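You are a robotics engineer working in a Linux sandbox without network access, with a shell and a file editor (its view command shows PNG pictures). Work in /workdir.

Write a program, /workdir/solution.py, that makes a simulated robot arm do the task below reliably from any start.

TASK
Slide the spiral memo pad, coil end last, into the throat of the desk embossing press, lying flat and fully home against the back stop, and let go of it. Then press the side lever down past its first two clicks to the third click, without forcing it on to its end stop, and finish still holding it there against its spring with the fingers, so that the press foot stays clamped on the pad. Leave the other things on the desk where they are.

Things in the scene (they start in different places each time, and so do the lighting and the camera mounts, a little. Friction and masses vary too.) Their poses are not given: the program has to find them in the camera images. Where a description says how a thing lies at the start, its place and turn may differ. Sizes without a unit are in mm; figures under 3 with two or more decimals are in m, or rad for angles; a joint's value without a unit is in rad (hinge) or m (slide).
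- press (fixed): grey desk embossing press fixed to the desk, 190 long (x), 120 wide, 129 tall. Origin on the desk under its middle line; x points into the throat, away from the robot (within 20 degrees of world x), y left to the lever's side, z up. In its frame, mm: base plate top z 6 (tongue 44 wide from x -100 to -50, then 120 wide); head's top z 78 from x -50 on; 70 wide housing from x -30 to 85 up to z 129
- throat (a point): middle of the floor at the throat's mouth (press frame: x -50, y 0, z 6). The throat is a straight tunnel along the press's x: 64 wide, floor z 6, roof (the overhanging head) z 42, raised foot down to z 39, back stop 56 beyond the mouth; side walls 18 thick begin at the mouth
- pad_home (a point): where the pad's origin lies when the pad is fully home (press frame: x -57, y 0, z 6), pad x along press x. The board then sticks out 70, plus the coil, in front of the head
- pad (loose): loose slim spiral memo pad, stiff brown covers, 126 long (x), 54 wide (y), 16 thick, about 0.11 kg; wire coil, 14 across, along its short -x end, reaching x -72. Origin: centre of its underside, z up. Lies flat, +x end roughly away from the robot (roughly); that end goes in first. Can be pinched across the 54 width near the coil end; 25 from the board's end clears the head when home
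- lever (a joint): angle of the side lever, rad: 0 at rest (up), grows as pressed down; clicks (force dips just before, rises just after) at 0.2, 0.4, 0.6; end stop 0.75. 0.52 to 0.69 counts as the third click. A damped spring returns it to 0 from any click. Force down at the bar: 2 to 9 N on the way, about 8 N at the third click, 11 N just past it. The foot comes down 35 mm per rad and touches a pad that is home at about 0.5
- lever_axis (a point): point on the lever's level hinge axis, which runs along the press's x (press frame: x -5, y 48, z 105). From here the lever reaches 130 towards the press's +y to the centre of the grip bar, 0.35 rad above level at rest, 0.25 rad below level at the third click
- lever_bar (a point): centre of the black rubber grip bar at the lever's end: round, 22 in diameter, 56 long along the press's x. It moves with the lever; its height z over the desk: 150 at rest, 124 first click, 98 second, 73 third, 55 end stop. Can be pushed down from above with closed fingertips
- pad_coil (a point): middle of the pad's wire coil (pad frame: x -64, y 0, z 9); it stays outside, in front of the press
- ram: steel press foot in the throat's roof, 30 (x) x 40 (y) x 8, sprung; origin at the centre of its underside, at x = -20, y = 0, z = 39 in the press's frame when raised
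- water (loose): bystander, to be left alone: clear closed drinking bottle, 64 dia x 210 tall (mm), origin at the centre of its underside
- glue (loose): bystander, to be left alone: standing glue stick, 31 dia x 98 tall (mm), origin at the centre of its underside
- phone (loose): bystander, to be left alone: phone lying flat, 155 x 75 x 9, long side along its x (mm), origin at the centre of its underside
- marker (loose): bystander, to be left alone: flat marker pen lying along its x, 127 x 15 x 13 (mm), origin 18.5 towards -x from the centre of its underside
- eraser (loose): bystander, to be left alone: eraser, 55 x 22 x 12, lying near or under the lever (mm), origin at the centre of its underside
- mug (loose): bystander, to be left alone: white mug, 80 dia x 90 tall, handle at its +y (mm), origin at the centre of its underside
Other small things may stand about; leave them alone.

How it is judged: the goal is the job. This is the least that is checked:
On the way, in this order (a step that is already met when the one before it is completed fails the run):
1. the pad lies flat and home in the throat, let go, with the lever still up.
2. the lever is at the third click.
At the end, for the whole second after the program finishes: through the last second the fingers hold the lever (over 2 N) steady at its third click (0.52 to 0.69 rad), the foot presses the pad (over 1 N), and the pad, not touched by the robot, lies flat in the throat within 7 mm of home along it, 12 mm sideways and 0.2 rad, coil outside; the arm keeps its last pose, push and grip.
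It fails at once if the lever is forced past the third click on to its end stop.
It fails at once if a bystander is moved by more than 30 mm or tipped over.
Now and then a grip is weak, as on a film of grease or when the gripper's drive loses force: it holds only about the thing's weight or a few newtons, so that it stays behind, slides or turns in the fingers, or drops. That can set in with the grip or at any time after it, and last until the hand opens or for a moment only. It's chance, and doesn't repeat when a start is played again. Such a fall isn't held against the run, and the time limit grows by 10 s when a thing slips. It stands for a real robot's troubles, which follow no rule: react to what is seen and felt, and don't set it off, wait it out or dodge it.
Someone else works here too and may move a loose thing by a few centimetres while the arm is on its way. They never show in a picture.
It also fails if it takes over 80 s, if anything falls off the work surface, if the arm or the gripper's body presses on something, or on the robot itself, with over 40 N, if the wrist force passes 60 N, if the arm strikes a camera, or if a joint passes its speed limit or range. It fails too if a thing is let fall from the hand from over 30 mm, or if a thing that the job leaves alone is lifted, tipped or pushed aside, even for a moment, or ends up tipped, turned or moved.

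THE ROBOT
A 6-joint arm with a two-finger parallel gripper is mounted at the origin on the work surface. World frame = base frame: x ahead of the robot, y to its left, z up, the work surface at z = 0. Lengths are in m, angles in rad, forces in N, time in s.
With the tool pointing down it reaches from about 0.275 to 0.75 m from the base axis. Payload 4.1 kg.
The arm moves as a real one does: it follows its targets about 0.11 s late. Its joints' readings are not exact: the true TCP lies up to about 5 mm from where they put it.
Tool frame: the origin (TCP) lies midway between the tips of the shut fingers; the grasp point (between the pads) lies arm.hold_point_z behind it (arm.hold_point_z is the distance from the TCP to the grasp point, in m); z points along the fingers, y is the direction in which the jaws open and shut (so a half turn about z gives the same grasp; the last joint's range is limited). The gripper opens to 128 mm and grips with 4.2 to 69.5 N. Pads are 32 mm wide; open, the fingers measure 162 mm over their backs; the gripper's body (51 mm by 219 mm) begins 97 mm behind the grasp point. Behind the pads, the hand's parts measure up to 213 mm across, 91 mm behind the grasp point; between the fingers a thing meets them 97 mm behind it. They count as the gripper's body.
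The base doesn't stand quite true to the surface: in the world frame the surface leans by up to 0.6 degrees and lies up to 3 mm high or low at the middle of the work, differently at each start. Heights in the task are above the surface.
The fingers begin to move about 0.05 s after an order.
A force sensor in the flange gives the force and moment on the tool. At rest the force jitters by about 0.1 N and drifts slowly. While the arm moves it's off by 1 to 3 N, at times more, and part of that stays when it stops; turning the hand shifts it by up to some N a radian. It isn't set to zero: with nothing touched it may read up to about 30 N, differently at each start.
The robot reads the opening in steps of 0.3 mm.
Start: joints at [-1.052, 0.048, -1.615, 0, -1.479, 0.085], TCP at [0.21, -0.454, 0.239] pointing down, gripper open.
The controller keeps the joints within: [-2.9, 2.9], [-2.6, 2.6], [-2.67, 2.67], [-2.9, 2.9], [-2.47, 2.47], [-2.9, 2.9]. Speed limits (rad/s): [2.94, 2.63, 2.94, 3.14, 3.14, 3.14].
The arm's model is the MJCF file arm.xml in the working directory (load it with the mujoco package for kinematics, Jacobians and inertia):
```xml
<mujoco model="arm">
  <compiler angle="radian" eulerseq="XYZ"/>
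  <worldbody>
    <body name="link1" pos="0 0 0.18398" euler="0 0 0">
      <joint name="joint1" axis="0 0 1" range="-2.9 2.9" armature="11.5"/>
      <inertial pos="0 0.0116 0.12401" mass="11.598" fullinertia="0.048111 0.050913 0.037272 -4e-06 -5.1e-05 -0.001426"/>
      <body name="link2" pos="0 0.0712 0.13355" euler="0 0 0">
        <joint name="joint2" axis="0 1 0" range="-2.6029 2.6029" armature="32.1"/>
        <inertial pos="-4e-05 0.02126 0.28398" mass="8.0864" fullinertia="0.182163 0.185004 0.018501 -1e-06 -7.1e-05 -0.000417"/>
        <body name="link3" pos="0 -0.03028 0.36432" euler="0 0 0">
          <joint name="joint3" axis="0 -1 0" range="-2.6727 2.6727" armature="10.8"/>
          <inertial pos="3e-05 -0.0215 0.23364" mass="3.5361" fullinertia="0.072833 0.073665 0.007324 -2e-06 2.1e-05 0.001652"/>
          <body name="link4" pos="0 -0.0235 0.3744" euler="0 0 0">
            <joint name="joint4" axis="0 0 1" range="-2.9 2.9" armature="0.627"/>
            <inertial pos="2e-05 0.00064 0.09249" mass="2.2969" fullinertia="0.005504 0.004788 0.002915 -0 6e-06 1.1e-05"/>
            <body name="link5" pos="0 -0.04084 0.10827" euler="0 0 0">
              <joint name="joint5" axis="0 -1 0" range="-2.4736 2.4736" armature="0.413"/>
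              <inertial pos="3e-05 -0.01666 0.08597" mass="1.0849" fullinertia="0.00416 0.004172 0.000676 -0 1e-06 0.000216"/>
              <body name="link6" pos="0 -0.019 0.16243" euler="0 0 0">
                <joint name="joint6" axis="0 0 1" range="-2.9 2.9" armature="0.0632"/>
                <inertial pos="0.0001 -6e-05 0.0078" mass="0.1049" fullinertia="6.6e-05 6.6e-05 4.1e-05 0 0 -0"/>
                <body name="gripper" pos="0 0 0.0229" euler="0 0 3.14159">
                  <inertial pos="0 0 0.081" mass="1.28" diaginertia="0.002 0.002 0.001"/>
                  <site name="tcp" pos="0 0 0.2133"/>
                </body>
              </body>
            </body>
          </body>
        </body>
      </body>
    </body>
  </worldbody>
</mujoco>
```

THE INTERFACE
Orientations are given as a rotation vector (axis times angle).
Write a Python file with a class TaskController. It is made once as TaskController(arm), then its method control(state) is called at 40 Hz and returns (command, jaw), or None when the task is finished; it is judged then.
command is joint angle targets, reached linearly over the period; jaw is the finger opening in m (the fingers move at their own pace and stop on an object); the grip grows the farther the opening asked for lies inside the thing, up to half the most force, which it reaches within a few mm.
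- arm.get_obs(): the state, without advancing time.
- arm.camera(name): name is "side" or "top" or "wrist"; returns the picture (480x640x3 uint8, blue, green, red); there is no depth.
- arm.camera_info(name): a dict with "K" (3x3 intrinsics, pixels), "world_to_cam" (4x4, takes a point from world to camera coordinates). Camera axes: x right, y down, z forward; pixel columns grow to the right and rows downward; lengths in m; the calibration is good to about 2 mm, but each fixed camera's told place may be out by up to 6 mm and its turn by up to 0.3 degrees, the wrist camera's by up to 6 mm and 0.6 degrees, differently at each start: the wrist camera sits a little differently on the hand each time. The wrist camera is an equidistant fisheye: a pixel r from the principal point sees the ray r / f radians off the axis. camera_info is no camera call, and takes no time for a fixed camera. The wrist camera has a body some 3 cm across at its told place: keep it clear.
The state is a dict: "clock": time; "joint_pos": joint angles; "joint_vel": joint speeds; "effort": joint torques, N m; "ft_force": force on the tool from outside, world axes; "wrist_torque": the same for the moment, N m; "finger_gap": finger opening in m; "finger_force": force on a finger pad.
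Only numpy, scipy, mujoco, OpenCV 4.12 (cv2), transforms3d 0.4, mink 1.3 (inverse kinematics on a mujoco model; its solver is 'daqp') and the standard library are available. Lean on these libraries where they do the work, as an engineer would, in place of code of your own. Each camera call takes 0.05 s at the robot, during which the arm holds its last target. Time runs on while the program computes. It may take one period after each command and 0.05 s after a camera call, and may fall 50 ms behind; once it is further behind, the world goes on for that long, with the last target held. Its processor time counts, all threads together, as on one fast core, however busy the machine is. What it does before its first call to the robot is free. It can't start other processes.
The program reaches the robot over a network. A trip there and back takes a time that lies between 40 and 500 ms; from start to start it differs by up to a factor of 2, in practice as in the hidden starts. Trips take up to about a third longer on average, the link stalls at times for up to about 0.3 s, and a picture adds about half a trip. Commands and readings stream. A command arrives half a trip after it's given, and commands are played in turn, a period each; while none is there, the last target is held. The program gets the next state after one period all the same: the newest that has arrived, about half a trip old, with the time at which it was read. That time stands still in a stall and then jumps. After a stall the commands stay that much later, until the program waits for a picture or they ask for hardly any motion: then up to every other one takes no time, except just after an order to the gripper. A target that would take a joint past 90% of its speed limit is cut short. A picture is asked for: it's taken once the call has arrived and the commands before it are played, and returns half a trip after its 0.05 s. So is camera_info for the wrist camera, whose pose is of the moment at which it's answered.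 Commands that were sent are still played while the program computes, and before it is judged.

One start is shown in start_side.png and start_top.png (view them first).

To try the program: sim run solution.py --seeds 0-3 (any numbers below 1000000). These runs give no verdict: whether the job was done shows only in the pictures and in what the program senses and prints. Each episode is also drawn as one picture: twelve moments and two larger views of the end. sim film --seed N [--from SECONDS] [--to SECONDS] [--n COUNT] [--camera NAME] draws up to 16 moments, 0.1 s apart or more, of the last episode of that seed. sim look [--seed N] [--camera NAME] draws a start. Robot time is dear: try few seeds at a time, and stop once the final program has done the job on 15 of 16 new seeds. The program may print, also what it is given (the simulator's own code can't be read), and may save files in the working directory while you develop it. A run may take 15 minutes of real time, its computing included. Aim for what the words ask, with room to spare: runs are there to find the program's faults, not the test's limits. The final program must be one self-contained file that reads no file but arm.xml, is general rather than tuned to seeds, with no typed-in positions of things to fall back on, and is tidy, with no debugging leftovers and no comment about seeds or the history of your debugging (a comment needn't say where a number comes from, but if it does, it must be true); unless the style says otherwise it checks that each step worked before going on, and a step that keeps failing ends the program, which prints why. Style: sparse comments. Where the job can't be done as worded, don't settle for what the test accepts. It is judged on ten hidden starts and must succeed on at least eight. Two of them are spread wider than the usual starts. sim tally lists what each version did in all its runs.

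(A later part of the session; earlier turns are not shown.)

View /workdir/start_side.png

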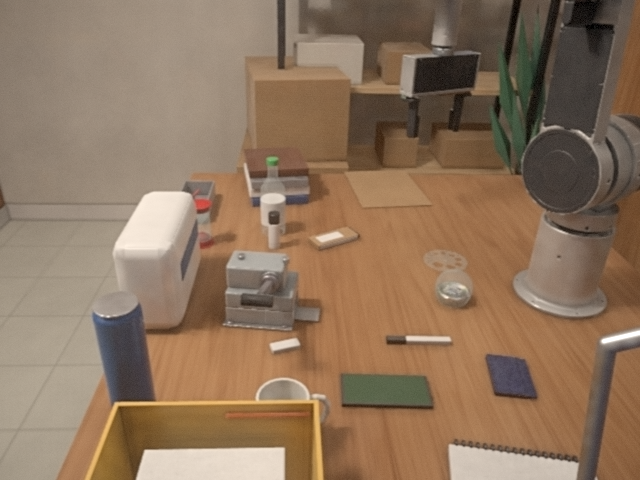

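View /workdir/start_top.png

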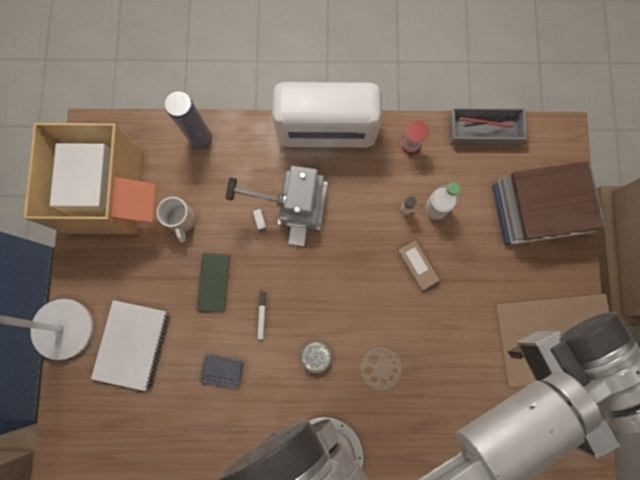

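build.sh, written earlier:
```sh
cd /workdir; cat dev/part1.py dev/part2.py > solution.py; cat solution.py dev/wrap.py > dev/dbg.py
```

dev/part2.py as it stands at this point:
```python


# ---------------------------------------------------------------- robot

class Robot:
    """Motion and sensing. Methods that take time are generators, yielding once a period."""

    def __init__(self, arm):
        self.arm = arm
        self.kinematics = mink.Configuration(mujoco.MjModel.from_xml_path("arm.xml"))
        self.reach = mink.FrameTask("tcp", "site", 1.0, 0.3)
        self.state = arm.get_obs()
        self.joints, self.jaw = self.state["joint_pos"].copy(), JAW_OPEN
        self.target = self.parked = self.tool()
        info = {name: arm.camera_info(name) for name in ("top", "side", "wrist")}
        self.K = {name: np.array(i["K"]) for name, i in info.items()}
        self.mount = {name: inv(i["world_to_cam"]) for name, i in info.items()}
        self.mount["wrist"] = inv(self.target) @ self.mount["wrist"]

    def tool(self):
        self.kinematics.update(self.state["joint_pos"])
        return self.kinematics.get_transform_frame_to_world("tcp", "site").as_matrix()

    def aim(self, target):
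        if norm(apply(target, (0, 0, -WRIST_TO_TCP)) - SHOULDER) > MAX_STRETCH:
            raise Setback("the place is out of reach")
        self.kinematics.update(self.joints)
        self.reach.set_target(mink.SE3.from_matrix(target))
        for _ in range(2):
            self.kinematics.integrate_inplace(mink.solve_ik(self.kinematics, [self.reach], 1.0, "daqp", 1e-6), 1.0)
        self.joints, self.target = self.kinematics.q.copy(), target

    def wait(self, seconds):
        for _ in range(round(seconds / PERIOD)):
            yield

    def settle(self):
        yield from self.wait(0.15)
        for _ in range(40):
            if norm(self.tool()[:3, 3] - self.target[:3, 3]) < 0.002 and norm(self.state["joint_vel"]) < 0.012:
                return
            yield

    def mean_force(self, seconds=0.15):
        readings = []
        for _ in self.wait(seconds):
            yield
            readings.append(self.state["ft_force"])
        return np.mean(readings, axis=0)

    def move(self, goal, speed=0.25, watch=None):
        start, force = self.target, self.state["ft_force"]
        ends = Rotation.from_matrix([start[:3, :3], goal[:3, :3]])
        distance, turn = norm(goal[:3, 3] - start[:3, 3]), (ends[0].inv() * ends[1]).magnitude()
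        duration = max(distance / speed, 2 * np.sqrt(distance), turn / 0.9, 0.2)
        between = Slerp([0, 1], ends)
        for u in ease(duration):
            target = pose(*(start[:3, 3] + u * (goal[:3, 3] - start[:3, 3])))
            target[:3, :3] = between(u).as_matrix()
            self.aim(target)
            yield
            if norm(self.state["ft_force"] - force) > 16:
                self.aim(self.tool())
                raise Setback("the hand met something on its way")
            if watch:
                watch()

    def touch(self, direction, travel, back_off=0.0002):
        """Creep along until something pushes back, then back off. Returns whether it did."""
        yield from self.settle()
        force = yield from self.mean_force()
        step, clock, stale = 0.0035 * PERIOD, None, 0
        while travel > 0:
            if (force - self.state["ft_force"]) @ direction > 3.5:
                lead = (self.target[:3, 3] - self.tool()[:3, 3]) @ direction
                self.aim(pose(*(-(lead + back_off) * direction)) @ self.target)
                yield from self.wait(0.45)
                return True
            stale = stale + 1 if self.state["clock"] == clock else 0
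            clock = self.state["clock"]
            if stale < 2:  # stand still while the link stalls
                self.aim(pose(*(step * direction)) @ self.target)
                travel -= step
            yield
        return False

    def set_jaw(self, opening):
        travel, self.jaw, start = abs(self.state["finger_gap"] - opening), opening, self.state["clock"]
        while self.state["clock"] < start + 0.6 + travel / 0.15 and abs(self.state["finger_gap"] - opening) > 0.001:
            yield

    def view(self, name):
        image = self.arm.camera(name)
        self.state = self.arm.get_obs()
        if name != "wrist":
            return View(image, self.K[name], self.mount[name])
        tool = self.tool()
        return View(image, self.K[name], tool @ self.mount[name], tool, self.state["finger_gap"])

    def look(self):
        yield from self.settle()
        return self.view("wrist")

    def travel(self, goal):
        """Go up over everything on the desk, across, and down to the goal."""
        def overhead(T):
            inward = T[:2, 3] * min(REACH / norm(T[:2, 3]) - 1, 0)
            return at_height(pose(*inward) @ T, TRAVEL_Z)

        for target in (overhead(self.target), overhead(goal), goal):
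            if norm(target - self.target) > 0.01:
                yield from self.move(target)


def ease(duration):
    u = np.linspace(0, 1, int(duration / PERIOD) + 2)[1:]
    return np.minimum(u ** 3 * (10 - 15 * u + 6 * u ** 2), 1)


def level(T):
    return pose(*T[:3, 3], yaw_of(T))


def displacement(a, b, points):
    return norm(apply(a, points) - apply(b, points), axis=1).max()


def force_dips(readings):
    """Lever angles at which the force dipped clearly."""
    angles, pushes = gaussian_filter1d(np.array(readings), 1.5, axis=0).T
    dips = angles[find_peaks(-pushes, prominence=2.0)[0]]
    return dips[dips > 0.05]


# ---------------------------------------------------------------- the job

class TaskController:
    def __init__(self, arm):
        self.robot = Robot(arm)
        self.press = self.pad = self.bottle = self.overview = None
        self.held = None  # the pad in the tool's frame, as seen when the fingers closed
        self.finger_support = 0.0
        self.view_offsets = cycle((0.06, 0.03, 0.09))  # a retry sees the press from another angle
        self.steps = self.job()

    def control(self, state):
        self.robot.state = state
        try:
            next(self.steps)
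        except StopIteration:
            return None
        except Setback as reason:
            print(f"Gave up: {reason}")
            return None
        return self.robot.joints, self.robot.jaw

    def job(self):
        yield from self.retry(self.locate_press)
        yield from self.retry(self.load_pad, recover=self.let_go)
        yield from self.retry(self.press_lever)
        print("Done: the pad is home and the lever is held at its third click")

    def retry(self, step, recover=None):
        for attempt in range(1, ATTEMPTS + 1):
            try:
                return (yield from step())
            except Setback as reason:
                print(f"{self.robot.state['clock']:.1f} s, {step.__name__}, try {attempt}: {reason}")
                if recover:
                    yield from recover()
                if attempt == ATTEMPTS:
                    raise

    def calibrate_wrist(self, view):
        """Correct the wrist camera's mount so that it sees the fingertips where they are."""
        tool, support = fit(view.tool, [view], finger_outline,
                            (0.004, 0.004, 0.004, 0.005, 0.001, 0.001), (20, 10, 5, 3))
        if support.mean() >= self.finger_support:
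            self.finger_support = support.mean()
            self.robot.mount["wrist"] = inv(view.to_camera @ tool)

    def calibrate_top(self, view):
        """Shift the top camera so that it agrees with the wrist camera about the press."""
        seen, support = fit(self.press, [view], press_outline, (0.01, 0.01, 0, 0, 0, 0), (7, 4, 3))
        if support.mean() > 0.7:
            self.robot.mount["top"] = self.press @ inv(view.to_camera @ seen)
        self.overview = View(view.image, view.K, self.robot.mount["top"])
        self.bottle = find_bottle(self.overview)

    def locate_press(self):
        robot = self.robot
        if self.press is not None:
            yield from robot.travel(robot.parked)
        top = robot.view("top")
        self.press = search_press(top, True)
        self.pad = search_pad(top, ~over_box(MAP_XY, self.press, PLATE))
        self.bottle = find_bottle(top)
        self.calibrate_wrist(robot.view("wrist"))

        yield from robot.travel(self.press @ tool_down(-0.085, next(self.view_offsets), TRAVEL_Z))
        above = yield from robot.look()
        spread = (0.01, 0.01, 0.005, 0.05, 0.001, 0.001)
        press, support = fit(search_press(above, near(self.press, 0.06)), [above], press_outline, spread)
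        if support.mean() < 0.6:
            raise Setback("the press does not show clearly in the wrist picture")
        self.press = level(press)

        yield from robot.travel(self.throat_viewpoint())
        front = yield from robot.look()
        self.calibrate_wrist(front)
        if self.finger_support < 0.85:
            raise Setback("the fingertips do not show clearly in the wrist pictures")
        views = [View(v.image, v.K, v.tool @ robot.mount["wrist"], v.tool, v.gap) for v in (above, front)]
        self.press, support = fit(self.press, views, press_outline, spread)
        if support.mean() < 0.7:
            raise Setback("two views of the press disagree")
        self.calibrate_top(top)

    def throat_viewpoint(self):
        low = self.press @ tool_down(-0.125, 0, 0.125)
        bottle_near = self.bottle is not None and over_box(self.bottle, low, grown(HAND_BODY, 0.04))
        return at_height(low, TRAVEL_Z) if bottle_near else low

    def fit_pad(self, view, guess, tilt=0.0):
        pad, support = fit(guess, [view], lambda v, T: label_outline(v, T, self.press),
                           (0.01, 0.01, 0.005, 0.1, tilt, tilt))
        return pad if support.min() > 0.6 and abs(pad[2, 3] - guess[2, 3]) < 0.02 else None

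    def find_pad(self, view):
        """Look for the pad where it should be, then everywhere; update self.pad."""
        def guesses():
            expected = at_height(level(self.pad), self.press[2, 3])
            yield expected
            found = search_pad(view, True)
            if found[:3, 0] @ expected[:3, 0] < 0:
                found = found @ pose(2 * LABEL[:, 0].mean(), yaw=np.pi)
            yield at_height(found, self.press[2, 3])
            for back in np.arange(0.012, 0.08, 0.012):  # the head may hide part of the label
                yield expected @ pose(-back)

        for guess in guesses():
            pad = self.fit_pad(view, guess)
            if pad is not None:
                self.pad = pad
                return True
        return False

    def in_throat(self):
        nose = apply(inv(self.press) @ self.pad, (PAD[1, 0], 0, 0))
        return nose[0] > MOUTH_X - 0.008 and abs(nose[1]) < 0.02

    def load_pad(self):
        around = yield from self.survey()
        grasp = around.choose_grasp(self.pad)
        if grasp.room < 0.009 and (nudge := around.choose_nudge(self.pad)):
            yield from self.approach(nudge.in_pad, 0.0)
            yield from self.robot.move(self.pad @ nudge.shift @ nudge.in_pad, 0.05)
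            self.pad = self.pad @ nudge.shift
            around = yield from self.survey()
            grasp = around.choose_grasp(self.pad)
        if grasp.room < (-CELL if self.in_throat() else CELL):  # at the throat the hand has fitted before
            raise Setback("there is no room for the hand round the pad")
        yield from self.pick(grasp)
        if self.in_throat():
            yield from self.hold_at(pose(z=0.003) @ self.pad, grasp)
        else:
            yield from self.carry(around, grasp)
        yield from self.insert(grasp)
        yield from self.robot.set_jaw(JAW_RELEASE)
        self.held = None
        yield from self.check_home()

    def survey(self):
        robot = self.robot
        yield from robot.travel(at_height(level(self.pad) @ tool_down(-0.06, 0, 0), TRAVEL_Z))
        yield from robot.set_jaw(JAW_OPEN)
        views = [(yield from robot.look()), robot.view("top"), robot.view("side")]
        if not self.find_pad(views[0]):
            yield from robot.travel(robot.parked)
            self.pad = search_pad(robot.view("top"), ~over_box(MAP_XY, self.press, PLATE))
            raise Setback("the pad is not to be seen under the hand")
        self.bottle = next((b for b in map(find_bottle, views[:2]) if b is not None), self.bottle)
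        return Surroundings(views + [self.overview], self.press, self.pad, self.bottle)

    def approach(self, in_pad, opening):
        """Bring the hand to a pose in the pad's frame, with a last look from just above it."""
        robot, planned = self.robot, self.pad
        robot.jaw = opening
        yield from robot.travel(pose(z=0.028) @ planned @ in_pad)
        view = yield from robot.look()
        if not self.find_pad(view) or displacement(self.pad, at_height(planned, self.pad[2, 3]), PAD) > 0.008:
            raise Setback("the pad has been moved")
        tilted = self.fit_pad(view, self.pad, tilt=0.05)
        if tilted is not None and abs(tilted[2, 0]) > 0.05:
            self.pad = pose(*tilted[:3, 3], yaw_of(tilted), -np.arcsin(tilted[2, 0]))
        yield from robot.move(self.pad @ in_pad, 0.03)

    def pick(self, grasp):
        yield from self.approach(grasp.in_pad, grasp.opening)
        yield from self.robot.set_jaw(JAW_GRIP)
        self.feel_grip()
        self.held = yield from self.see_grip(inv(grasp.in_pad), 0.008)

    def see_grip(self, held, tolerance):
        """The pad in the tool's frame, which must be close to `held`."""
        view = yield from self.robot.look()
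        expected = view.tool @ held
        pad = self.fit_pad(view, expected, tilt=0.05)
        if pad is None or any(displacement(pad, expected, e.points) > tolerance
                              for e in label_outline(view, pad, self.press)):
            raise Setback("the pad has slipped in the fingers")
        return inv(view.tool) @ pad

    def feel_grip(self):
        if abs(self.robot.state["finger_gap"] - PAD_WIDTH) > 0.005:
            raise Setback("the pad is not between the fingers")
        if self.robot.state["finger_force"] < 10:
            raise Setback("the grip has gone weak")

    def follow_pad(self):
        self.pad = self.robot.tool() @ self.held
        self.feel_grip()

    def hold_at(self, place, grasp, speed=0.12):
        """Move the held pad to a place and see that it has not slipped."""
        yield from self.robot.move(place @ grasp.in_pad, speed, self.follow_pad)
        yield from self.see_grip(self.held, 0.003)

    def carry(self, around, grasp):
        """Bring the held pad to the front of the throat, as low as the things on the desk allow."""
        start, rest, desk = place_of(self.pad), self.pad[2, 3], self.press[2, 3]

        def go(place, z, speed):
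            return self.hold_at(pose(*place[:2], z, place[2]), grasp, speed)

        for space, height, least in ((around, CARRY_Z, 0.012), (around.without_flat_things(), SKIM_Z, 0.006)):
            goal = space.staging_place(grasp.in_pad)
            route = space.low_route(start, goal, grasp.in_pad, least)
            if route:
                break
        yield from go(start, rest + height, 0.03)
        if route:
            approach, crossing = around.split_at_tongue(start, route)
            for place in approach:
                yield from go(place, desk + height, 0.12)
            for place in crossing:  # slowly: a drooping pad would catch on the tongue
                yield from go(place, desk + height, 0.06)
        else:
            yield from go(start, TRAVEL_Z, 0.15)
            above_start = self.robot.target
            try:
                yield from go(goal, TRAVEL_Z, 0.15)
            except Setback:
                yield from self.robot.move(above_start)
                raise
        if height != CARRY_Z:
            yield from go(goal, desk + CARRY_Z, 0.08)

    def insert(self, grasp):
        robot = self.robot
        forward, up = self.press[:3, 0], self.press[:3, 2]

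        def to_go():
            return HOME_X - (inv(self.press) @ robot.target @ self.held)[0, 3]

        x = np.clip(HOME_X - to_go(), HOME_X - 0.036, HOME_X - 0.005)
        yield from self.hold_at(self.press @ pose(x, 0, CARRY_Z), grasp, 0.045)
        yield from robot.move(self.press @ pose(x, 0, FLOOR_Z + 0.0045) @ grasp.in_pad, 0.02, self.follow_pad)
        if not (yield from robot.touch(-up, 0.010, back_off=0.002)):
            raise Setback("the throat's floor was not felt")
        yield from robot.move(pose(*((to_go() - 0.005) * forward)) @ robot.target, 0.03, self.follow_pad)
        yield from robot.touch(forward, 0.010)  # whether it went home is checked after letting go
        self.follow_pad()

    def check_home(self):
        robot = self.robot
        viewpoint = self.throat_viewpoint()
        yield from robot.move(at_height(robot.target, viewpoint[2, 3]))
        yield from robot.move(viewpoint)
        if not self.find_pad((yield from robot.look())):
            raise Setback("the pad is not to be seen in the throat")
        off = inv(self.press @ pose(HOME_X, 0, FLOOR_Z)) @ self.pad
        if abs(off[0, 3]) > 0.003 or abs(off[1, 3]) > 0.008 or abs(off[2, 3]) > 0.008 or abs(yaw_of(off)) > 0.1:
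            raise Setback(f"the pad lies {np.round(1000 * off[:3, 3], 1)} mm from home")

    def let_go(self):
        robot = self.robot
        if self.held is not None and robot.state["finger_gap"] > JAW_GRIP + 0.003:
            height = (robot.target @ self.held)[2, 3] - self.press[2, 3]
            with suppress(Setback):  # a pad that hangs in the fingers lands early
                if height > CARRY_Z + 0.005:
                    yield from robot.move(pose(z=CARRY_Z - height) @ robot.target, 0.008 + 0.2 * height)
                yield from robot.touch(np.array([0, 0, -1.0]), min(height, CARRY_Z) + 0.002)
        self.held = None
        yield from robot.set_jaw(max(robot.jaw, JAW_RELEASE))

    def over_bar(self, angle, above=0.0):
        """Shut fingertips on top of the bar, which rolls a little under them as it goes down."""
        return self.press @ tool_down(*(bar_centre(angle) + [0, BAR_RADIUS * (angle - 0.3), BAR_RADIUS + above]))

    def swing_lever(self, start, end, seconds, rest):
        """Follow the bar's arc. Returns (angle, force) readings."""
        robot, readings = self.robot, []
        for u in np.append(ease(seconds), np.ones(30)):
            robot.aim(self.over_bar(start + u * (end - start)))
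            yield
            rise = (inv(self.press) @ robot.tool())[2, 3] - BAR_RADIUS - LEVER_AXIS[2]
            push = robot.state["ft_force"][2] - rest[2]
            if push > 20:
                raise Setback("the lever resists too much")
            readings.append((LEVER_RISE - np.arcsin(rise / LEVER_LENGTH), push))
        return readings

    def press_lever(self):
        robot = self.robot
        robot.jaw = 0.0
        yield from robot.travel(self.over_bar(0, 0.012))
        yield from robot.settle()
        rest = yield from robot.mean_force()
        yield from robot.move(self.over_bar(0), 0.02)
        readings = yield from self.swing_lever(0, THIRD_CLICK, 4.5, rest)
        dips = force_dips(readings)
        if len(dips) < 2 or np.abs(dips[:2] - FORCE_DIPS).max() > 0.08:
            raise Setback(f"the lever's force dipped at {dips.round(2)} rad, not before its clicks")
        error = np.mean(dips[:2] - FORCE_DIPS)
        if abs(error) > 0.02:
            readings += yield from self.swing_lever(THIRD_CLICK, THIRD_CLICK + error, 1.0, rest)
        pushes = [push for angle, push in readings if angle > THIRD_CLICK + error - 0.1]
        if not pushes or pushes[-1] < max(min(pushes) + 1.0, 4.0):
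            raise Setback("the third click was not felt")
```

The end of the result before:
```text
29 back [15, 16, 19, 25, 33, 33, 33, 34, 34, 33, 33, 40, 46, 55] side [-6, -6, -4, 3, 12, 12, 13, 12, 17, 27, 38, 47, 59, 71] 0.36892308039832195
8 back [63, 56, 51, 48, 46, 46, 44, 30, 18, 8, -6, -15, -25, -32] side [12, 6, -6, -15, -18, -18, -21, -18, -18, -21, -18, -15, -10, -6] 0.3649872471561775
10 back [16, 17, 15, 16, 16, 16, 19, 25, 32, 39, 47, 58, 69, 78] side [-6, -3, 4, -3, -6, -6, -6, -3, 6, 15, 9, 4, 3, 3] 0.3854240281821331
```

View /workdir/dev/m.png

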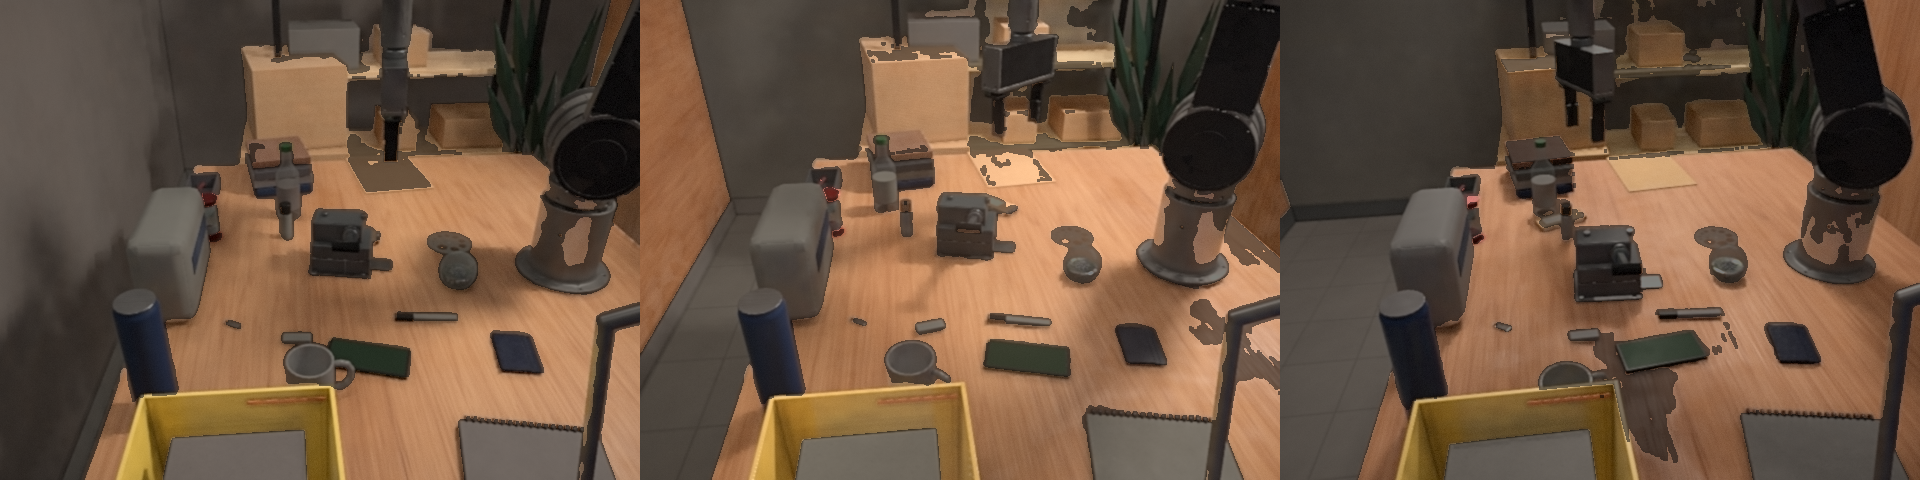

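```bash
cd /workdir; python - <<'E'
def rep(s,a,b):
    assert s.count(a)==1,a
    return s.replace(a,b)
s=open('dev/part2.py').read()
a=s.index("    def set_jaw");b=s.index("    def view(")
s=s[:a]+'''    def set_jaw(self, opening):
        """Wait until the fingers have arrived, or have closed on something."""
        self.jaw = opening
        for _ in self.wait(2.0):
            if abs(self.state["finger_gap"] - opening) < 0.001:
                return
            if self.state["finger_gap"] > opening and self.state["finger_force"] > 3:
                yield from self.wait(0.25)
                return
            yield

'''+s[b:]
s=rep(s,'''mm from home")
''','''mm from home")
        print(f"The pad is home, {1000 * norm(off[:2, 3]):.1f} mm and {abs(yaw_of(off)):.3f} rad off")
''')
s=rep(s,'''        print("Done: the pad is home and the lever is held at its third click")
''','')
s+='''        print(f"The lever is held at its third click with {pushes[-1]:.1f} N")
'''
open('dev/part2.py','w').write(s)
E
sh dev/build.sh; cat dev/dbg.py - > dev/inj.py <<'E'
_t2=Robot.touch;N=[0,0]
def touch2(s,d,t,**k):
    if abs(d[2])<.5 and not N[0] and not N[1]:
        N[0]=1;print(' INJECT short');yield from s.wait(.5);return False
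    return (yield from _t2(s,d,t,**k))
Robot.touch=touch2
_T2=TaskController
class TaskController(_T2):
    def control(s,st):
        if s.held is not None and s.robot.target[2,3]>.24:
            N[1]+=1
            if N[1]==55:print(' INJECT weak');s.robot.jaw=.0537
        return super().control(st)
E
sim run dev/inj.py --seeds 0,11
```

```text
seed 0: ran (53.06 s, 1.73 s of it while the program computed)
  peaks (forces smoothed over 0.04 s; joint_speed as a share of its limit): {'wrist_N': 11.88, 'joint_speed': 0.45}
  printed:
     cal [-3.7  2.9 -2.  -0.4 -0.   0.1] 1.0
     press [640.  -78.5  -1.1 -14.5   0.6  -0.2] 0.98; cal [ 0.  -0.  -0.  -0.  -0.   0.1] 1.0
     press [640.9 -79.1   2.2 -14.6   0.    0.2] 0.97; press [645.3 -74.3   2.3 -14.6   0.    0.2] 0.93; pad [ 464.6 -205.9    5.5    4.3    0.     0. ] grasp [-36.   0.   4.   0.   0. 180.] 0.1 bottle [ 0.64 -0.29] gap 0.098
     route 1
     22.3 touch True tool [-129.3   -0.1   12.8] pad [-93.1  -0.1   8.6  -0.1  -0.4  -0. ]
     INJECT short
     26.6 home [-62.4   0.1   8.9  -0.2  -0.   -0.2]
    26.6 s, load_pad, try 1: the pad lies [-5.4  0.1  2.9] mm from home
     pad [580.4 -62.8  14.3 -14.5   0.    0. ] grasp [-36.   0.   4.   0.   0. 180.] 0.1 bottle [ 0.64 -0.29] gap 0.033
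     36.8 touch True tool [-98.5  -0.   13.3] pad [-62.3   0.2   8.9  -0.2  -0.3   0.9]
     39.5 touch True tool [-93.6  -0.2  13.9] pad [-57.5   0.    9.5  -0.2  -0.3   0.9]
    The pad is home, 1.0 mm and 0.002 rad off
     42.3 home [-57.9  -0.1   9.   -0.1  -0.   -0.2]
     clicks [3.98 3.14 2.46] push 11.4
     dips [158. 355. 536.] end 0.593
    The lever is held at its third click with 11.3 N
     shifts [0.6, 0.7, 0.7, 0.7, 1.7]
    /workdir/data/r030_34220.pkl
seed 11: ran (79.98 s, 2.78 s of it while the program computed)
  peaks (forces smoothed over 0.04 s; joint_speed as a share of its limit): {'wrist_N': 14.9, 'joint_speed': 0.41}
  printed:
     cal [-5.   3.7  1.7  0.2 -0.  -0. ] 1.0
     press [ 479.6 -133.2   -3.7  -13.7    0.2   -1.5] 0.98; cal [ 0.1 -0.  -0.1 -0.  -0.  -0.1] 1.0
     press [ 480.3 -131.7   -2.2  -13.7    0.    -0.2] 0.99; press [ 472.6 -127.7   -2.2  -13.7    0.    -0.2] 1.0; pad [ 391.3 -339.3    1.   -50.9    0.     0. ] grasp [-36.   0.   4.   0.   0. 180.] 0.1 bottle [ 0.7  -0.36] gap 0.064
     route None
     route None
    15.8 s, load_pad, try 1: the pad has slipped in the fingers
     18.7 touch True tool [ -64.2 -199.5   15. ] pad [ -35.1 -221.3   11.   -36.9   -0.8   -0.5]
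     pad [ 390.3 -338.2    0.5  -50.6    0.     0. ] grasp [-36.   0.   4.   0.   0. 180.] 0.1 bottle [ 0.7  -0.36] gap 0.061
     route None
     route None
     INJECT weak
    32.2 s, load_pad, try 2: the grip has gone weak
     41.3 touch True tool [ -65.3 -198.8    4.3] pad [ -36.2 -220.5    0.2  -36.7   -1.    -0.3]
     pad [ 390.6 -337.4    2.7  -50.6    0.     0. ] grasp [-36.   0.   4.   0.   0. 180.] 0.1 bottle [ 0.7  -0.36] gap 0.061
     route None
     route None
     63.9 touch True tool [-129.3   -0.1   11.6] pad [-93.1  -0.    7.5   0.2  -1.   -0.9]
     67.3 touch True tool [-93.8   0.   12.1] pad [-57.6   0.1   8.    0.1  -1.1  -0.9]
    The pad is home, 1.7 mm and 0.001 rad off
     69.9 home [-58.4  -0.9   7.2   0.1  -0.    0.2]
     shifts [1.1, 2.0, 2.5, 2.5, 4.2]
    /workdir/data/r031_44339.pkl
seed 0 drawn, picture: /workdir/pics/film_35_0.png
seed 11 drawn, picture: /workdir/pics/film_35_11.png
2 run
```

```bash
cd /workdir; python -m pyflakes solution.py 2>&1 | head; awk 'length>120{print FILENAME":"FNR": "length}' solution.py; wc -l solution.py; sed -n '1,62p;290,800p' solution.py
```

```text
solution.py:276: 121
solution.py:438: 122
936 solution.py
"""Slide the memo pad into the embossing press, then hold the lever at its third click."""
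from collections import namedtuple
from contextlib import suppress
from copy import copy
from itertools import cycle, product

import cv2
import mink
import mujoco
import numpy as np
from scipy.ndimage import distance_transform_edt, gaussian_filter1d, map_coordinates, percentile_filter
from scipy.optimize import least_squares
from scipy.signal import find_peaks
from scipy.sparse import csr_matrix
from scipy.sparse.csgraph import dijkstra
from scipy.spatial import KDTree
from scipy.spatial.transform import Rotation, Slerp

cv2.setNumThreads(1)
inv, norm = np.linalg.inv, np.linalg.norm

PERIOD = 0.025
ATTEMPTS = 5

# Boxes are (low corner, high corner) in their owner's frame.
TONGUE = np.array([[-0.100, -0.022, 0], [-0.050, 0.022, 0.006]])
PLATE = np.array([[-0.050, -0.060, 0], [0.090, 0.060, 0.006]])
HEAD = np.array([[-0.050, -0.050, 0.042], [0.090, 0.050, 0.078]])
HOUSING = np.array([[-0.030, -0.035, 0.078], [0.085, 0.035, 0.129]])
LEVER = np.array([[-0.033, 0.035, 0.090], [0.023, 0.181, 0.161]])
LANE = np.array([[-0.200, -0.036, 0], [-0.050, 0.036, 0]])  # the pad's way into the throat
PAD = np.array([[-0.072, -0.027, 0], [0.063, 0.027, 0.016]])
LABEL = np.array([[-0.022, -0.015, 0.016], [0.048, 0.015, 0.016]])
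HAND_BODY = np.array([[-0.026, -0.110, -0.190], [0.026, 0.110, -0.102]])
HAND_CAMERA = np.array([[-0.045, -0.035, -0.215], [0.088, 0.035, -0.172]])

MOUTH_X, HOME_X, FLOOR_Z = -0.050, -0.057, 0.006
LEVER_AXIS = np.array([-0.005, 0.048, 0.105])
LEVER_LENGTH, LEVER_RISE, THIRD_CLICK = 0.130, 0.35, 0.6
FORCE_DIPS = np.array([0.14, 0.34])  # lever angles of least force before the first two clicks
BAR_RADIUS, BAR_HALF = 0.011, 0.028
BOTTLE_RADIUS, CAP_Z = 0.032, 0.205
PAD_WIDTH = 0.054

SHOULDER = np.array([0, 0, 0.3175])
WRIST_TO_TCP = 0.3986
MAX_STRETCH = 0.832  # shoulder to wrist, with the elbow still bent
REACH = 0.75

TRAVEL_Z = 0.245     # fingertips clear the bottle
CARRY_Z = 0.015      # pad's underside: centres it between the throat's floor and the foot
SKIM_Z = 0.028       # pad's underside, when it has to pass over flat things
TIP_Z = 0.004        # fingertips above the pad's underside
GRIP_X = -0.036
JAW_OPEN, JAW_RELEASE, JAW_GRIP = 0.128, 0.064, 0.044

CELL = 0.003
MAP_ORIGIN = np.array([0.15, -0.60])
MAP_XY = MAP_ORIGIN + CELL * np.moveaxis(np.mgrid[:250, :360], 0, -1)

Edge = namedtuple("Edge", "points along inside channel")
Grasp = namedtuple("Grasp", "in_pad opening room")
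    (x0, y0, z), (x1, y1, _) = LABEL
    corners = [(x0, y0, z), (x0, y1, z), (x1, y1, z), (x1, y0, z)]
    eye, edges = apply(inv(press), view.eye), []
    for a, b in zip(corners, corners[1:] + corners[:1]):
        e = edge(a, b, LABEL.mean(0), view.white)
        world = apply(T, e.points)
        seen = view.sees(world)
        for box in (HEAD, HOUSING):
            seen &= ~behind_box(apply(inv(press), world), eye, grown(box, 0.003))
        if seen.sum() >= 4:
            edges.append(e._replace(points=e.points[seen]))
    return edges if len(edges) >= 3 else []


def trace(view, T, e, reach):
    """Image points of the strongest step within `reach` pixels across an edge, and its normals."""
    uv = view.project(apply(T, e.points))
    normal = (view.project(apply(T, e.points + 1e-4 * e.along)) - uv)[:, ::-1] * [1, -1]
    normal /= norm(normal, axis=1, keepdims=True)
    normal *= np.sign(np.sum(normal * (uv - view.project(apply(T, e.inside)))))
    steps = np.arange(-reach - 1, reach + 1.1, 0.25)
    profile = view.sample(e.channel, uv[:, None] + steps[:, None] * normal[:, None])
    drop, steps = profile[:, :-8] - profile[:, 8:], steps[4:-4]
    peak = drop.max(1, keepdims=True)
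    weight = np.maximum(drop - 0.6 * peak, 1e-9) * (np.abs(steps - steps[drop.argmax(1), None]) < 2)
    offset = weight @ steps / weight.sum(1)
    return uv + offset[:, None] * normal, normal, peak[:, 0] > 0.04


def fit(guess, views, outline, spread, reaches=(12, 6, 3)):
    """Fit an outline to the views; `spread` is the guess's uncertainty in pose()'s arguments.

    Returns the pose and, for each edge, the share of its points found where they should be.
    """
    spread, x, support = np.array(spread), np.zeros(6), np.zeros(1)
    for reach in reaches:
        T = guess @ pose(*(x * spread))
        traces = [(view, e.points, *trace(view, T, e, reach)) for view in views for e in outline(view, T)]
        if not traces:
            return guess, np.zeros(1)

        def misses(x):
            T = guess @ pose(*(x * spread))
            return [np.where(found, np.sum((view.project(apply(T, points)) - uv) * normal, axis=1), 9.0)
                    for view, points, uv, normal, found in traces]

        x = least_squares(lambda x: np.concatenate(misses(x) + [0.3 * x]), x,
                          loss="cauchy", f_scale=reach / 4, max_nfev=15).x
        support = np.array([np.mean(np.abs(m) < 1.5) for m in misses(x)])
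    return guess @ pose(*(x * spread)), support


# ---------------------------------------------------------------- planning

def wider_than(mask, width):
    disc = cv2.getStructuringElement(cv2.MORPH_ELLIPSE, (round(width / CELL),) * 2)
    return cv2.morphologyEx(mask.astype(np.uint8), cv2.MORPH_OPEN, disc) > 0


def distance_map(mask):
    return CELL * (distance_transform_edt(~mask) - distance_transform_edt(mask))


class Surroundings:
    """Distance maps: to anything on the desk, and to what is tall enough to meet the hand."""

    def __init__(self, views, press, pad, bottle):
        wrist, top, side, overview = views
        z = press[2, 3] + 0.012

        def bare(view, slack_pixels, z=z):
            return view.on_plane(1 - cv2.dilate(view.things(), np.ones((slack_pixels,) * 2)), z) > 0.5

        # A cell is free if a camera sees bare desk through it. The older overview fills in what the arm hides.
        unseen = wrist.on_plane(wrist.open, z) < 0.5
        taken = ~(bare(wrist, 7) | bare(top, 3) | bare(side, 9) | (unseen & bare(overview, 7)))
        for T, box in ((pad, PAD), (press, LANE), (press, PLATE)):
            taken &= ~over_box(MAP_XY, T, grown(box, 0.009))
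        taken = wider_than(taken, 0.015)
        _, blobs = cv2.connectedComponents(taken.astype(np.uint8))
        seen_over = np.bincount(blobs.ravel(), bare(side, 1, press[2, 3] + SKIM_Z).ravel()) / np.bincount(blobs.ravel())
        flat = (seen_over > 0.2)[blobs] & np.isin(blobs, blobs[wider_than(taken, 0.099)])

        if bottle is None:  # anything wide enough might be it
            tallest = wider_than(taken, 0.051)
        else:
            tallest = near(pose(*bottle), BOTTLE_RADIUS + CELL)
        tall = tallest | over_box(MAP_XY, press, HOUSING) | over_box(MAP_XY, press, LEVER)
        known = tall | over_box(MAP_XY, press, PLATE)
        self.maps = [distance_map(mask) for mask in (taken | known, tall, tallest)]
        self.press, self.standing = press, (taken & ~flat) | known

    def without_flat_things(self):
        other = copy(self)
        other.maps = [distance_map(self.standing), *self.maps[1:]]
        return other

    def clearance(self, places, parts):
        """Least clearance of the parts (points in the pad's frame, per map) at places (x, y, yaw)."""
        x, y, yaw = np.moveaxis(np.asarray(places), -1, 0)[..., None]
        c, s = np.cos(yaw), np.sin(yaw)
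        gaps = []
        for distance, points in zip(self.maps, parts):
            px, py = np.unique(points[:, :2].round(3), axis=0).T
            cells = [(x + c * px - s * py - MAP_ORIGIN[0]) / CELL, (y + s * px + c * py - MAP_ORIGIN[1]) / CELL]
            gaps.append(map_coordinates(distance, cells, order=0, mode="nearest").min(-1))
        return np.min(gaps, axis=0)

    @staticmethod
    def hand_parts(in_pad, gap, loaded=False):
        fingers = apply(in_pad, np.vstack([box_points(box, 0.017) for box in finger_boxes(gap)]))
        low = np.vstack([fingers, box_points(PAD, 0.02)]) if loaded else fingers
        return low, apply(in_pad, box_points(HAND_BODY, 0.03)), apply(in_pad, box_points(HAND_CAMERA, 0.04))

    def over_tongue(self, points, margin):
        return over_box(points[:, :2], self.press, grown(TONGUE, margin)).any()

    def choose_grasp(self, pad):
        """A pinch near the coil: upright and wide open if there is room, else leaning back or narrower."""
        options = []
        for x, lean, opening in product((GRIP_X, -0.046, -0.024), (0, 0.26), (0.1, 0.085, 0.072, JAW_RELEASE)):
            in_pad = tool_down(x, 0, TIP_Z + 0.014 * lean, pitch=-lean)
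            parts = self.hand_parts(in_pad, opening)
            fingers = apply(pad, parts[0])
            if self.over_tongue(fingers, 0.004):
                in_pad[2, 3] += max(0, self.press[2, 3] + FLOOR_Z + 0.003 - fingers[:, 2].min())
            room = self.clearance(place_of(pad), parts)
            merit = min(room, 0.014) + 0.2 * min(room, 0.03) - 0.01 * (lean + abs(x - GRIP_X)) + 0.02 * opening
            options.append((merit, Grasp(in_pad, opening, room)))
        return max(options, key=lambda option: option[0])[1]

    def choose_nudge(self, pad):
        """A push with shut fingers, the hand's body along the pad, that makes room for a grasp."""
        grasp_parts, options = self.hand_parts(tool_down(GRIP_X, 0, TIP_Z), 0.085), []
        body = box_points(PAD, 0.02)
        for dx, dy, turn in ((-1, 0, 1), (-1, 0, -1), (1, 0, 1), (1, 0, -1), (0, 1, 1), (0, -1, -1)):
            if abs(yaw_of(pad) + turn * np.pi / 2 - np.arctan2(pad[1, 3], pad[0, 3])) > 2.3:
                continue  # too near the last joint's limit
            direction = np.array([dx, dy, 0])
            x, y, _ = direction * (min(PAD @ direction) - 0.025)
            in_pad = tool_down(x, y, TIP_Z + 0.001, turn * np.pi / 2)
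            hand = self.hand_parts(in_pad, 0)
            least, pad_room = 0.02, min(self.clearance(place_of(pad), [body]) - CELL, 0.01)
            for distance in np.arange(0, 0.2, 0.01):
                T = pad @ pose(*(distance * direction))
                place = place_of(T)
                least = min(least, self.clearance(place, hand))
                radii = norm(apply(T, [in_pad[:3, 3], (GRIP_X, 0, 0)])[:, :2], axis=1)
                if (least < 0.006 or self.clearance(place, [body]) < pad_room or radii.min() < 0.33 or radii.max() > REACH
                        or self.over_tongue(apply(T, np.vstack([body, hand[0]])), 0.006)):
                    break
                room = self.clearance(place, grasp_parts)
                if room > 0.015:
                    options.append((least + min(room, 0.03) - 0.05 * distance,
                                    Nudge(in_pad, pose(*((distance + 0.008) * direction)))))
        return max(options, key=lambda option: option[0])[1] if options else None

    def staging_place(self, in_pad):
        """The pad lined up in front of the throat."""
        places = [(*apply(self.press, (MOUTH_X - PAD[1, 0] - d, 0, 0))[:2], yaw_of(self.press))
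                  for d in (0.012, 0.02, 0.03, 0.04)]
        return np.array(places[self.clearance(places, self.hand_parts(in_pad, PAD_WIDTH, True)).argmax()])

    @staticmethod
    def lattice(step, yaws):
        axes = np.meshgrid(np.arange(0.25, 0.75, step), np.arange(-0.48, 0.3, step), yaws)
        places = np.stack(axes, axis=-1).reshape(-1, 3)
        radius = norm(places[:, :2], axis=1)
        return places[(radius > 0.33) & (radius < REACH + 0.03)]

    def low_route(self, start, goal, in_pad, least):
        """Places that take the held pad to the goal just above the desk; None if it is walled in."""
        parts, step, metric = self.hand_parts(in_pad, PAD_WIDTH, True), 0.012, [1, 1, 0.08]
        yaws = np.linspace(start[2], goal[2], int(abs(goal[2] - start[2]) / 0.15) + 2)
        exits = [end + d * np.array([np.cos(end[2] + turn), np.sin(end[2] + turn), 0])  # ways out of tight spots
                 for end, turn, d in product((start, goal), np.arange(16) * np.pi / 8, step * np.arange(1, 11))]
        places = np.vstack([start, goal, exits, self.lattice(step, yaws)])
        gaps = self.clearance(places, parts)
        free = gaps >= least
        free[:2] = True
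        places, gaps = places[free], gaps[free]
        toll = 1 + 30 * np.maximum(1 - gaps / 0.05, 0) ** 2 + 200 * np.maximum(1 - gaps / 0.015, 0)
        a, b = KDTree(places * metric).query_pairs(1.8 * step, output_type="ndarray").T
        costs = norm((places[a] - places[b]) * metric, axis=1) * (toll[a] + toll[b])
        _, onward = dijkstra(csr_matrix((costs, (a, b)), shape=(len(places),) * 2), False, 1, True)
        if onward[0] < 0:
            return None
        path = [0]
        while path[-1] != 1:
            path.append(onward[path[-1]])

        def as_roomy_straight(leg):
            straight = self.clearance(np.linspace(places[leg[0]], places[leg[-1]], 2 * len(leg) - 1), parts)
            allowed = np.minimum(np.repeat(gaps[leg], 2)[1:], 0.03) - 0.008
            return np.all(straight >= np.maximum(allowed, np.clip(gaps[leg].min() - 0.002, CELL, 0.018)))

        route = []
        while len(path) > 1:
            end = next((i for i in range(len(path) - 1, 1, -1) if as_roomy_straight(path[:i + 1])), 1)
            route.append(places[path[end]])
            path = path[end:]
        return route

    def split_at_tongue(self, start, route):
        """The route up to where the pad nears the press's tongue, and the rest of it."""
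        for i, (a, b) in enumerate(zip([start] + route, route)):
            for x, y, yaw in np.linspace(a, b, 60):
                if self.over_tongue(apply(pose(x, y, 0, yaw), box_points(PAD, 0.02)), 0.02):
                    return route[:i] + [np.array([x, y, yaw])], route[i:]
        return route[:-1], route[-1:]


# ---------------------------------------------------------------- robot

class Robot:
    """Motion and sensing. Methods that take time are generators, yielding once a period."""

    def __init__(self, arm):
        self.arm = arm
        self.kinematics = mink.Configuration(mujoco.MjModel.from_xml_path("arm.xml"))
        self.reach = mink.FrameTask("tcp", "site", 1.0, 0.3)
        self.state = arm.get_obs()
        self.joints, self.jaw = self.state["joint_pos"].copy(), JAW_OPEN
        self.target = self.parked = self.tool()
        info = {name: arm.camera_info(name) for name in ("top", "side", "wrist")}
        self.K = {name: np.array(i["K"]) for name, i in info.items()}
        self.mount = {name: inv(i["world_to_cam"]) for name, i in info.items()}
        self.mount["wrist"] = inv(self.target) @ self.mount["wrist"]

    def tool(self):
        self.kinematics.update(self.state["joint_pos"])
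        return self.kinematics.get_transform_frame_to_world("tcp", "site").as_matrix()

    def aim(self, target):
        if norm(apply(target, (0, 0, -WRIST_TO_TCP)) - SHOULDER) > MAX_STRETCH:
            raise Setback("the place is out of reach")
        self.kinematics.update(self.joints)
        self.reach.set_target(mink.SE3.from_matrix(target))
        for _ in range(2):
            self.kinematics.integrate_inplace(mink.solve_ik(self.kinematics, [self.reach], 1.0, "daqp", 1e-6), 1.0)
        self.joints, self.target = self.kinematics.q.copy(), target

    def wait(self, seconds):
        for _ in range(round(seconds / PERIOD)):
            yield

    def settle(self):
        yield from self.wait(0.15)
        for _ in range(40):
            if norm(self.tool()[:3, 3] - self.target[:3, 3]) < 0.002 and norm(self.state["joint_vel"]) < 0.012:
                return
            yield

    def mean_force(self, seconds=0.15):
        readings = []
        for _ in self.wait(seconds):
            yield
            readings.append(self.state["ft_force"])
        return np.mean(readings, axis=0)

    def move(self, goal, speed=0.25, watch=None):
        start, force = self.target, self.state["ft_force"]
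        ends = Rotation.from_matrix([start[:3, :3], goal[:3, :3]])
        distance, turn = norm(goal[:3, 3] - start[:3, 3]), (ends[0].inv() * ends[1]).magnitude()
        duration = max(distance / speed, 2 * np.sqrt(distance), turn / 0.9, 0.2)
        between = Slerp([0, 1], ends)
        for u in ease(duration):
            target = pose(*(start[:3, 3] + u * (goal[:3, 3] - start[:3, 3])))
            target[:3, :3] = between(u).as_matrix()
            self.aim(target)
            yield
            if norm(self.state["ft_force"] - force) > 16:
                self.aim(self.tool())
                raise Setback("the hand met something on its way")
            if watch:
                watch()

    def touch(self, direction, travel, back_off=0.0002):
        """Creep along until something pushes back, then back off. Returns whether it did."""
        yield from self.settle()
        force = yield from self.mean_force()
        step, clock, stale = 0.0035 * PERIOD, None, 0
        while travel > 0:
            if (force - self.state["ft_force"]) @ direction > 3.5:
                lead = (self.target[:3, 3] - self.tool()[:3, 3]) @ direction
                self.aim(pose(*(-(lead + back_off) * direction)) @ self.target)
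                yield from self.wait(0.45)
                return True
            stale = stale + 1 if self.state["clock"] == clock else 0
            clock = self.state["clock"]
            if stale < 2:  # stand still while the link stalls
                self.aim(pose(*(step * direction)) @ self.target)
                travel -= step
            yield
        return False

    def set_jaw(self, opening):
        """Wait until the fingers have arrived, or have closed on something."""
        self.jaw = opening
        for _ in self.wait(2.0):
            if abs(self.state["finger_gap"] - opening) < 0.001:
                return
            if self.state["finger_gap"] > opening and self.state["finger_force"] > 3:
                yield from self.wait(0.25)
                return
            yield

    def view(self, name):
        image = self.arm.camera(name)
        self.state = self.arm.get_obs()
        if name != "wrist":
            return View(image, self.K[name], self.mount[name])
        tool = self.tool()
        return View(image, self.K[name], tool @ self.mount[name], tool, self.state["finger_gap"])

    def look(self):
        yield from self.settle()
        return self.view("wrist")

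    def travel(self, goal):
        """Go up over everything on the desk, across, and down to the goal."""
        def overhead(T):
            inward = T[:2, 3] * min(REACH / norm(T[:2, 3]) - 1, 0)
            return at_height(pose(*inward) @ T, TRAVEL_Z)

        for target in (overhead(self.target), overhead(goal), goal):
            if norm(target - self.target) > 0.01:
                yield from self.move(target)


def ease(duration):
    u = np.linspace(0, 1, int(duration / PERIOD) + 2)[1:]
    return np.minimum(u ** 3 * (10 - 15 * u + 6 * u ** 2), 1)


def level(T):
    return pose(*T[:3, 3], yaw_of(T))


def displacement(a, b, points):
    return norm(apply(a, points) - apply(b, points), axis=1).max()


def force_dips(readings):
    """Lever angles at which the force dipped clearly."""
    angles, pushes = gaussian_filter1d(np.array(readings), 1.5, axis=0).T
    dips = angles[find_peaks(-pushes, prominence=2.0)[0]]
    return dips[dips > 0.05]


# ---------------------------------------------------------------- the job

class TaskController:
    def __init__(self, arm):
        self.robot = Robot(arm)
        self.press = self.pad = self.bottle = self.overview = None
        self.held = None  # the pad in the tool's frame, as seen when the fingers closed
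        self.finger_support = 0.0
        self.view_offsets = cycle((0.06, 0.03, 0.09))  # a retry sees the press from another angle
        self.steps = self.job()

    def control(self, state):
        self.robot.state = state
        try:
            next(self.steps)
        except StopIteration:
            return None
        except Setback as reason:
            print(f"Gave up: {reason}")
            return None
        return self.robot.joints, self.robot.jaw

    def job(self):
        yield from self.retry(self.locate_press)
        yield from self.retry(self.load_pad, recover=self.let_go)
        yield from self.retry(self.press_lever)

    def retry(self, step, recover=None):
        for attempt in range(1, ATTEMPTS + 1):
            try:
                return (yield from step())
            except Setback as reason:
                print(f"{self.robot.state['clock']:.1f} s, {step.__name__}, try {attempt}: {reason}")
                if recover:
                    yield from recover()
                if attempt == ATTEMPTS:
                    raise

    def calibrate_wrist(self, view):
        """Correct the wrist camera's mount so that it sees the fingertips where they are."""
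        tool, support = fit(view.tool, [view], finger_outline,
                            (0.004, 0.004, 0.004, 0.005, 0.001, 0.001), (20, 10, 5, 3))
        if support.mean() >= self.finger_support:
            self.finger_support = support.mean()
            self.robot.mount["wrist"] = inv(view.to_camera @ tool)

    def calibrate_top(self, view):
        """Shift the top camera so that it agrees with the wrist camera about the press."""
        seen, support = fit(self.press, [view], press_outline, (0.01, 0.01, 0, 0, 0, 0), (7, 4, 3))
        if support.mean() > 0.7:
            self.robot.mount["top"] = self.press @ inv(view.to_camera @ seen)
        self.overview = View(view.image, view.K, self.robot.mount["top"])
        self.bottle = find_bottle(self.overview)

    def locate_press(self):
        robot = self.robot
        if self.press is not None:
            yield from robot.travel(robot.parked)
        top = robot.view("top")
        self.press = search_press(top, True)
        self.pad = search_pad(top, ~over_box(MAP_XY, self.press, PLATE))
        self.bottle = find_bottle(top)
        self.calibrate_wrist(robot.view("wrist"))

        yield from robot.travel(self.press @ tool_down(-0.085, next(self.view_offsets), TRAVEL_Z))
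        above = yield from robot.look()
        spread = (0.01, 0.01, 0.005, 0.05, 0.001, 0.001)
        press, support = fit(search_press(above, near(self.press, 0.06)), [above], press_outline, spread)
        if support.mean() < 0.6:
            raise Setback("the press does not show clearly in the wrist picture")
        self.press = level(press)

        yield from robot.travel(self.throat_viewpoint())
        front = yield from robot.look()
        self.calibrate_wrist(front)
        if self.finger_support < 0.85:
            raise Setback("the fingertips do not show clearly in the wrist pictures")
        views = [View(v.image, v.K, v.tool @ robot.mount["wrist"], v.tool, v.gap) for v in (above, front)]
        self.press, support = fit(self.press, views, press_outline, spread)
        if support.mean() < 0.7:
            raise Setback("two views of the press disagree")
        self.calibrate_top(top)

    def throat_viewpoint(self):
        low = self.press @ tool_down(-0.125, 0, 0.125)
        bottle_near = self.bottle is not None and over_box(self.bottle, low, grown(HAND_BODY, 0.04))
        return at_height(low, TRAVEL_Z) if bottle_near else low

    def fit_pad(self, view, guess, tilt=0.0):
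        pad, support = fit(guess, [view], lambda v, T: label_outline(v, T, self.press),
                           (0.01, 0.01, 0.005, 0.1, tilt, tilt))
        return pad if support.min() > 0.6 and abs(pad[2, 3] - guess[2, 3]) < 0.02 else None

    def find_pad(self, view):
        """Look for the pad where it should be, then everywhere; update self.pad."""
        def guesses():
            expected = at_height(level(self.pad), self.press[2, 3])
            yield expected
            found = search_pad(view, True)
            if found[:3, 0] @ expected[:3, 0] < 0:
                found = found @ pose(2 * LABEL[:, 0].mean(), yaw=np.pi)
            yield at_height(found, self.press[2, 3])
            for back in np.arange(0.012, 0.08, 0.012):  # the head may hide part of the label
                yield expected @ pose(-back)

        for guess in guesses():
            pad = self.fit_pad(view, guess)
            if pad is not None:
                self.pad = pad
                return True
        return False

    def in_throat(self):
        nose = apply(inv(self.press) @ self.pad, (PAD[1, 0], 0, 0))
        return nose[0] > MOUTH_X - 0.008 and abs(nose[1]) < 0.02

    def load_pad(self):
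        around = yield from self.survey()
        grasp = around.choose_grasp(self.pad)
        if grasp.room < 0.009 and (nudge := around.choose_nudge(self.pad)):
            yield from self.approach(nudge.in_pad, 0.0)
            yield from self.robot.move(self.pad @ nudge.shift @ nudge.in_pad, 0.05)
            self.pad = self.pad @ nudge.shift
            around = yield from self.survey()
            grasp = around.choose_grasp(self.pad)
        if grasp.room < (-CELL if self.in_throat() else CELL):  # at the throat the hand has fitted before
            raise Setback("there is no room for the hand round the pad")
        yield from self.pick(grasp)
        if self.in_throat():
            yield from self.hold_at(pose(z=0.003) @ self.pad, grasp)
        else:
            yield from self.carry(around, grasp)
        yield from self.insert(grasp)
        yield from self.robot.set_jaw(JAW_RELEASE)
        self.held = None
        yield from self.check_home()

    def survey(self):
        robot = self.robot
        yield from robot.travel(at_height(level(self.pad) @ tool_down(-0.06, 0, 0), TRAVEL_Z))
        yield from robot.set_jaw(JAW_OPEN)
        views = [(yield from robot.look()), robot.view("top"), robot.view("side")]
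        if not self.find_pad(views[0]):
            yield from robot.travel(robot.parked)
            self.pad = search_pad(robot.view("top"), ~over_box(MAP_XY, self.press, PLATE))
            raise Setback("the pad is not to be seen under the hand")
        self.bottle = next((b for b in map(find_bottle, views[:2]) if b is not None), self.bottle)
        return Surroundings(views + [self.overview], self.press, self.pad, self.bottle)

    def approach(self, in_pad, opening):
        """Bring the hand to a pose in the pad's frame, with a last look from just above it."""
        robot, planned = self.robot, self.pad
        robot.jaw = opening
        yield from robot.travel(pose(z=0.028) @ planned @ in_pad)
        view = yield from robot.look()
        if not self.find_pad(view) or displacement(self.pad, at_height(planned, self.pad[2, 3]), PAD) > 0.008:
            raise Setback("the pad has been moved")
        tilted = self.fit_pad(view, self.pad, tilt=0.05)
        if tilted is not None and abs(tilted[2, 0]) > 0.05:
            self.pad = pose(*tilted[:3, 3], yaw_of(tilted), -np.arcsin(tilted[2, 0]))
        yield from robot.move(self.pad @ in_pad, 0.03)
```

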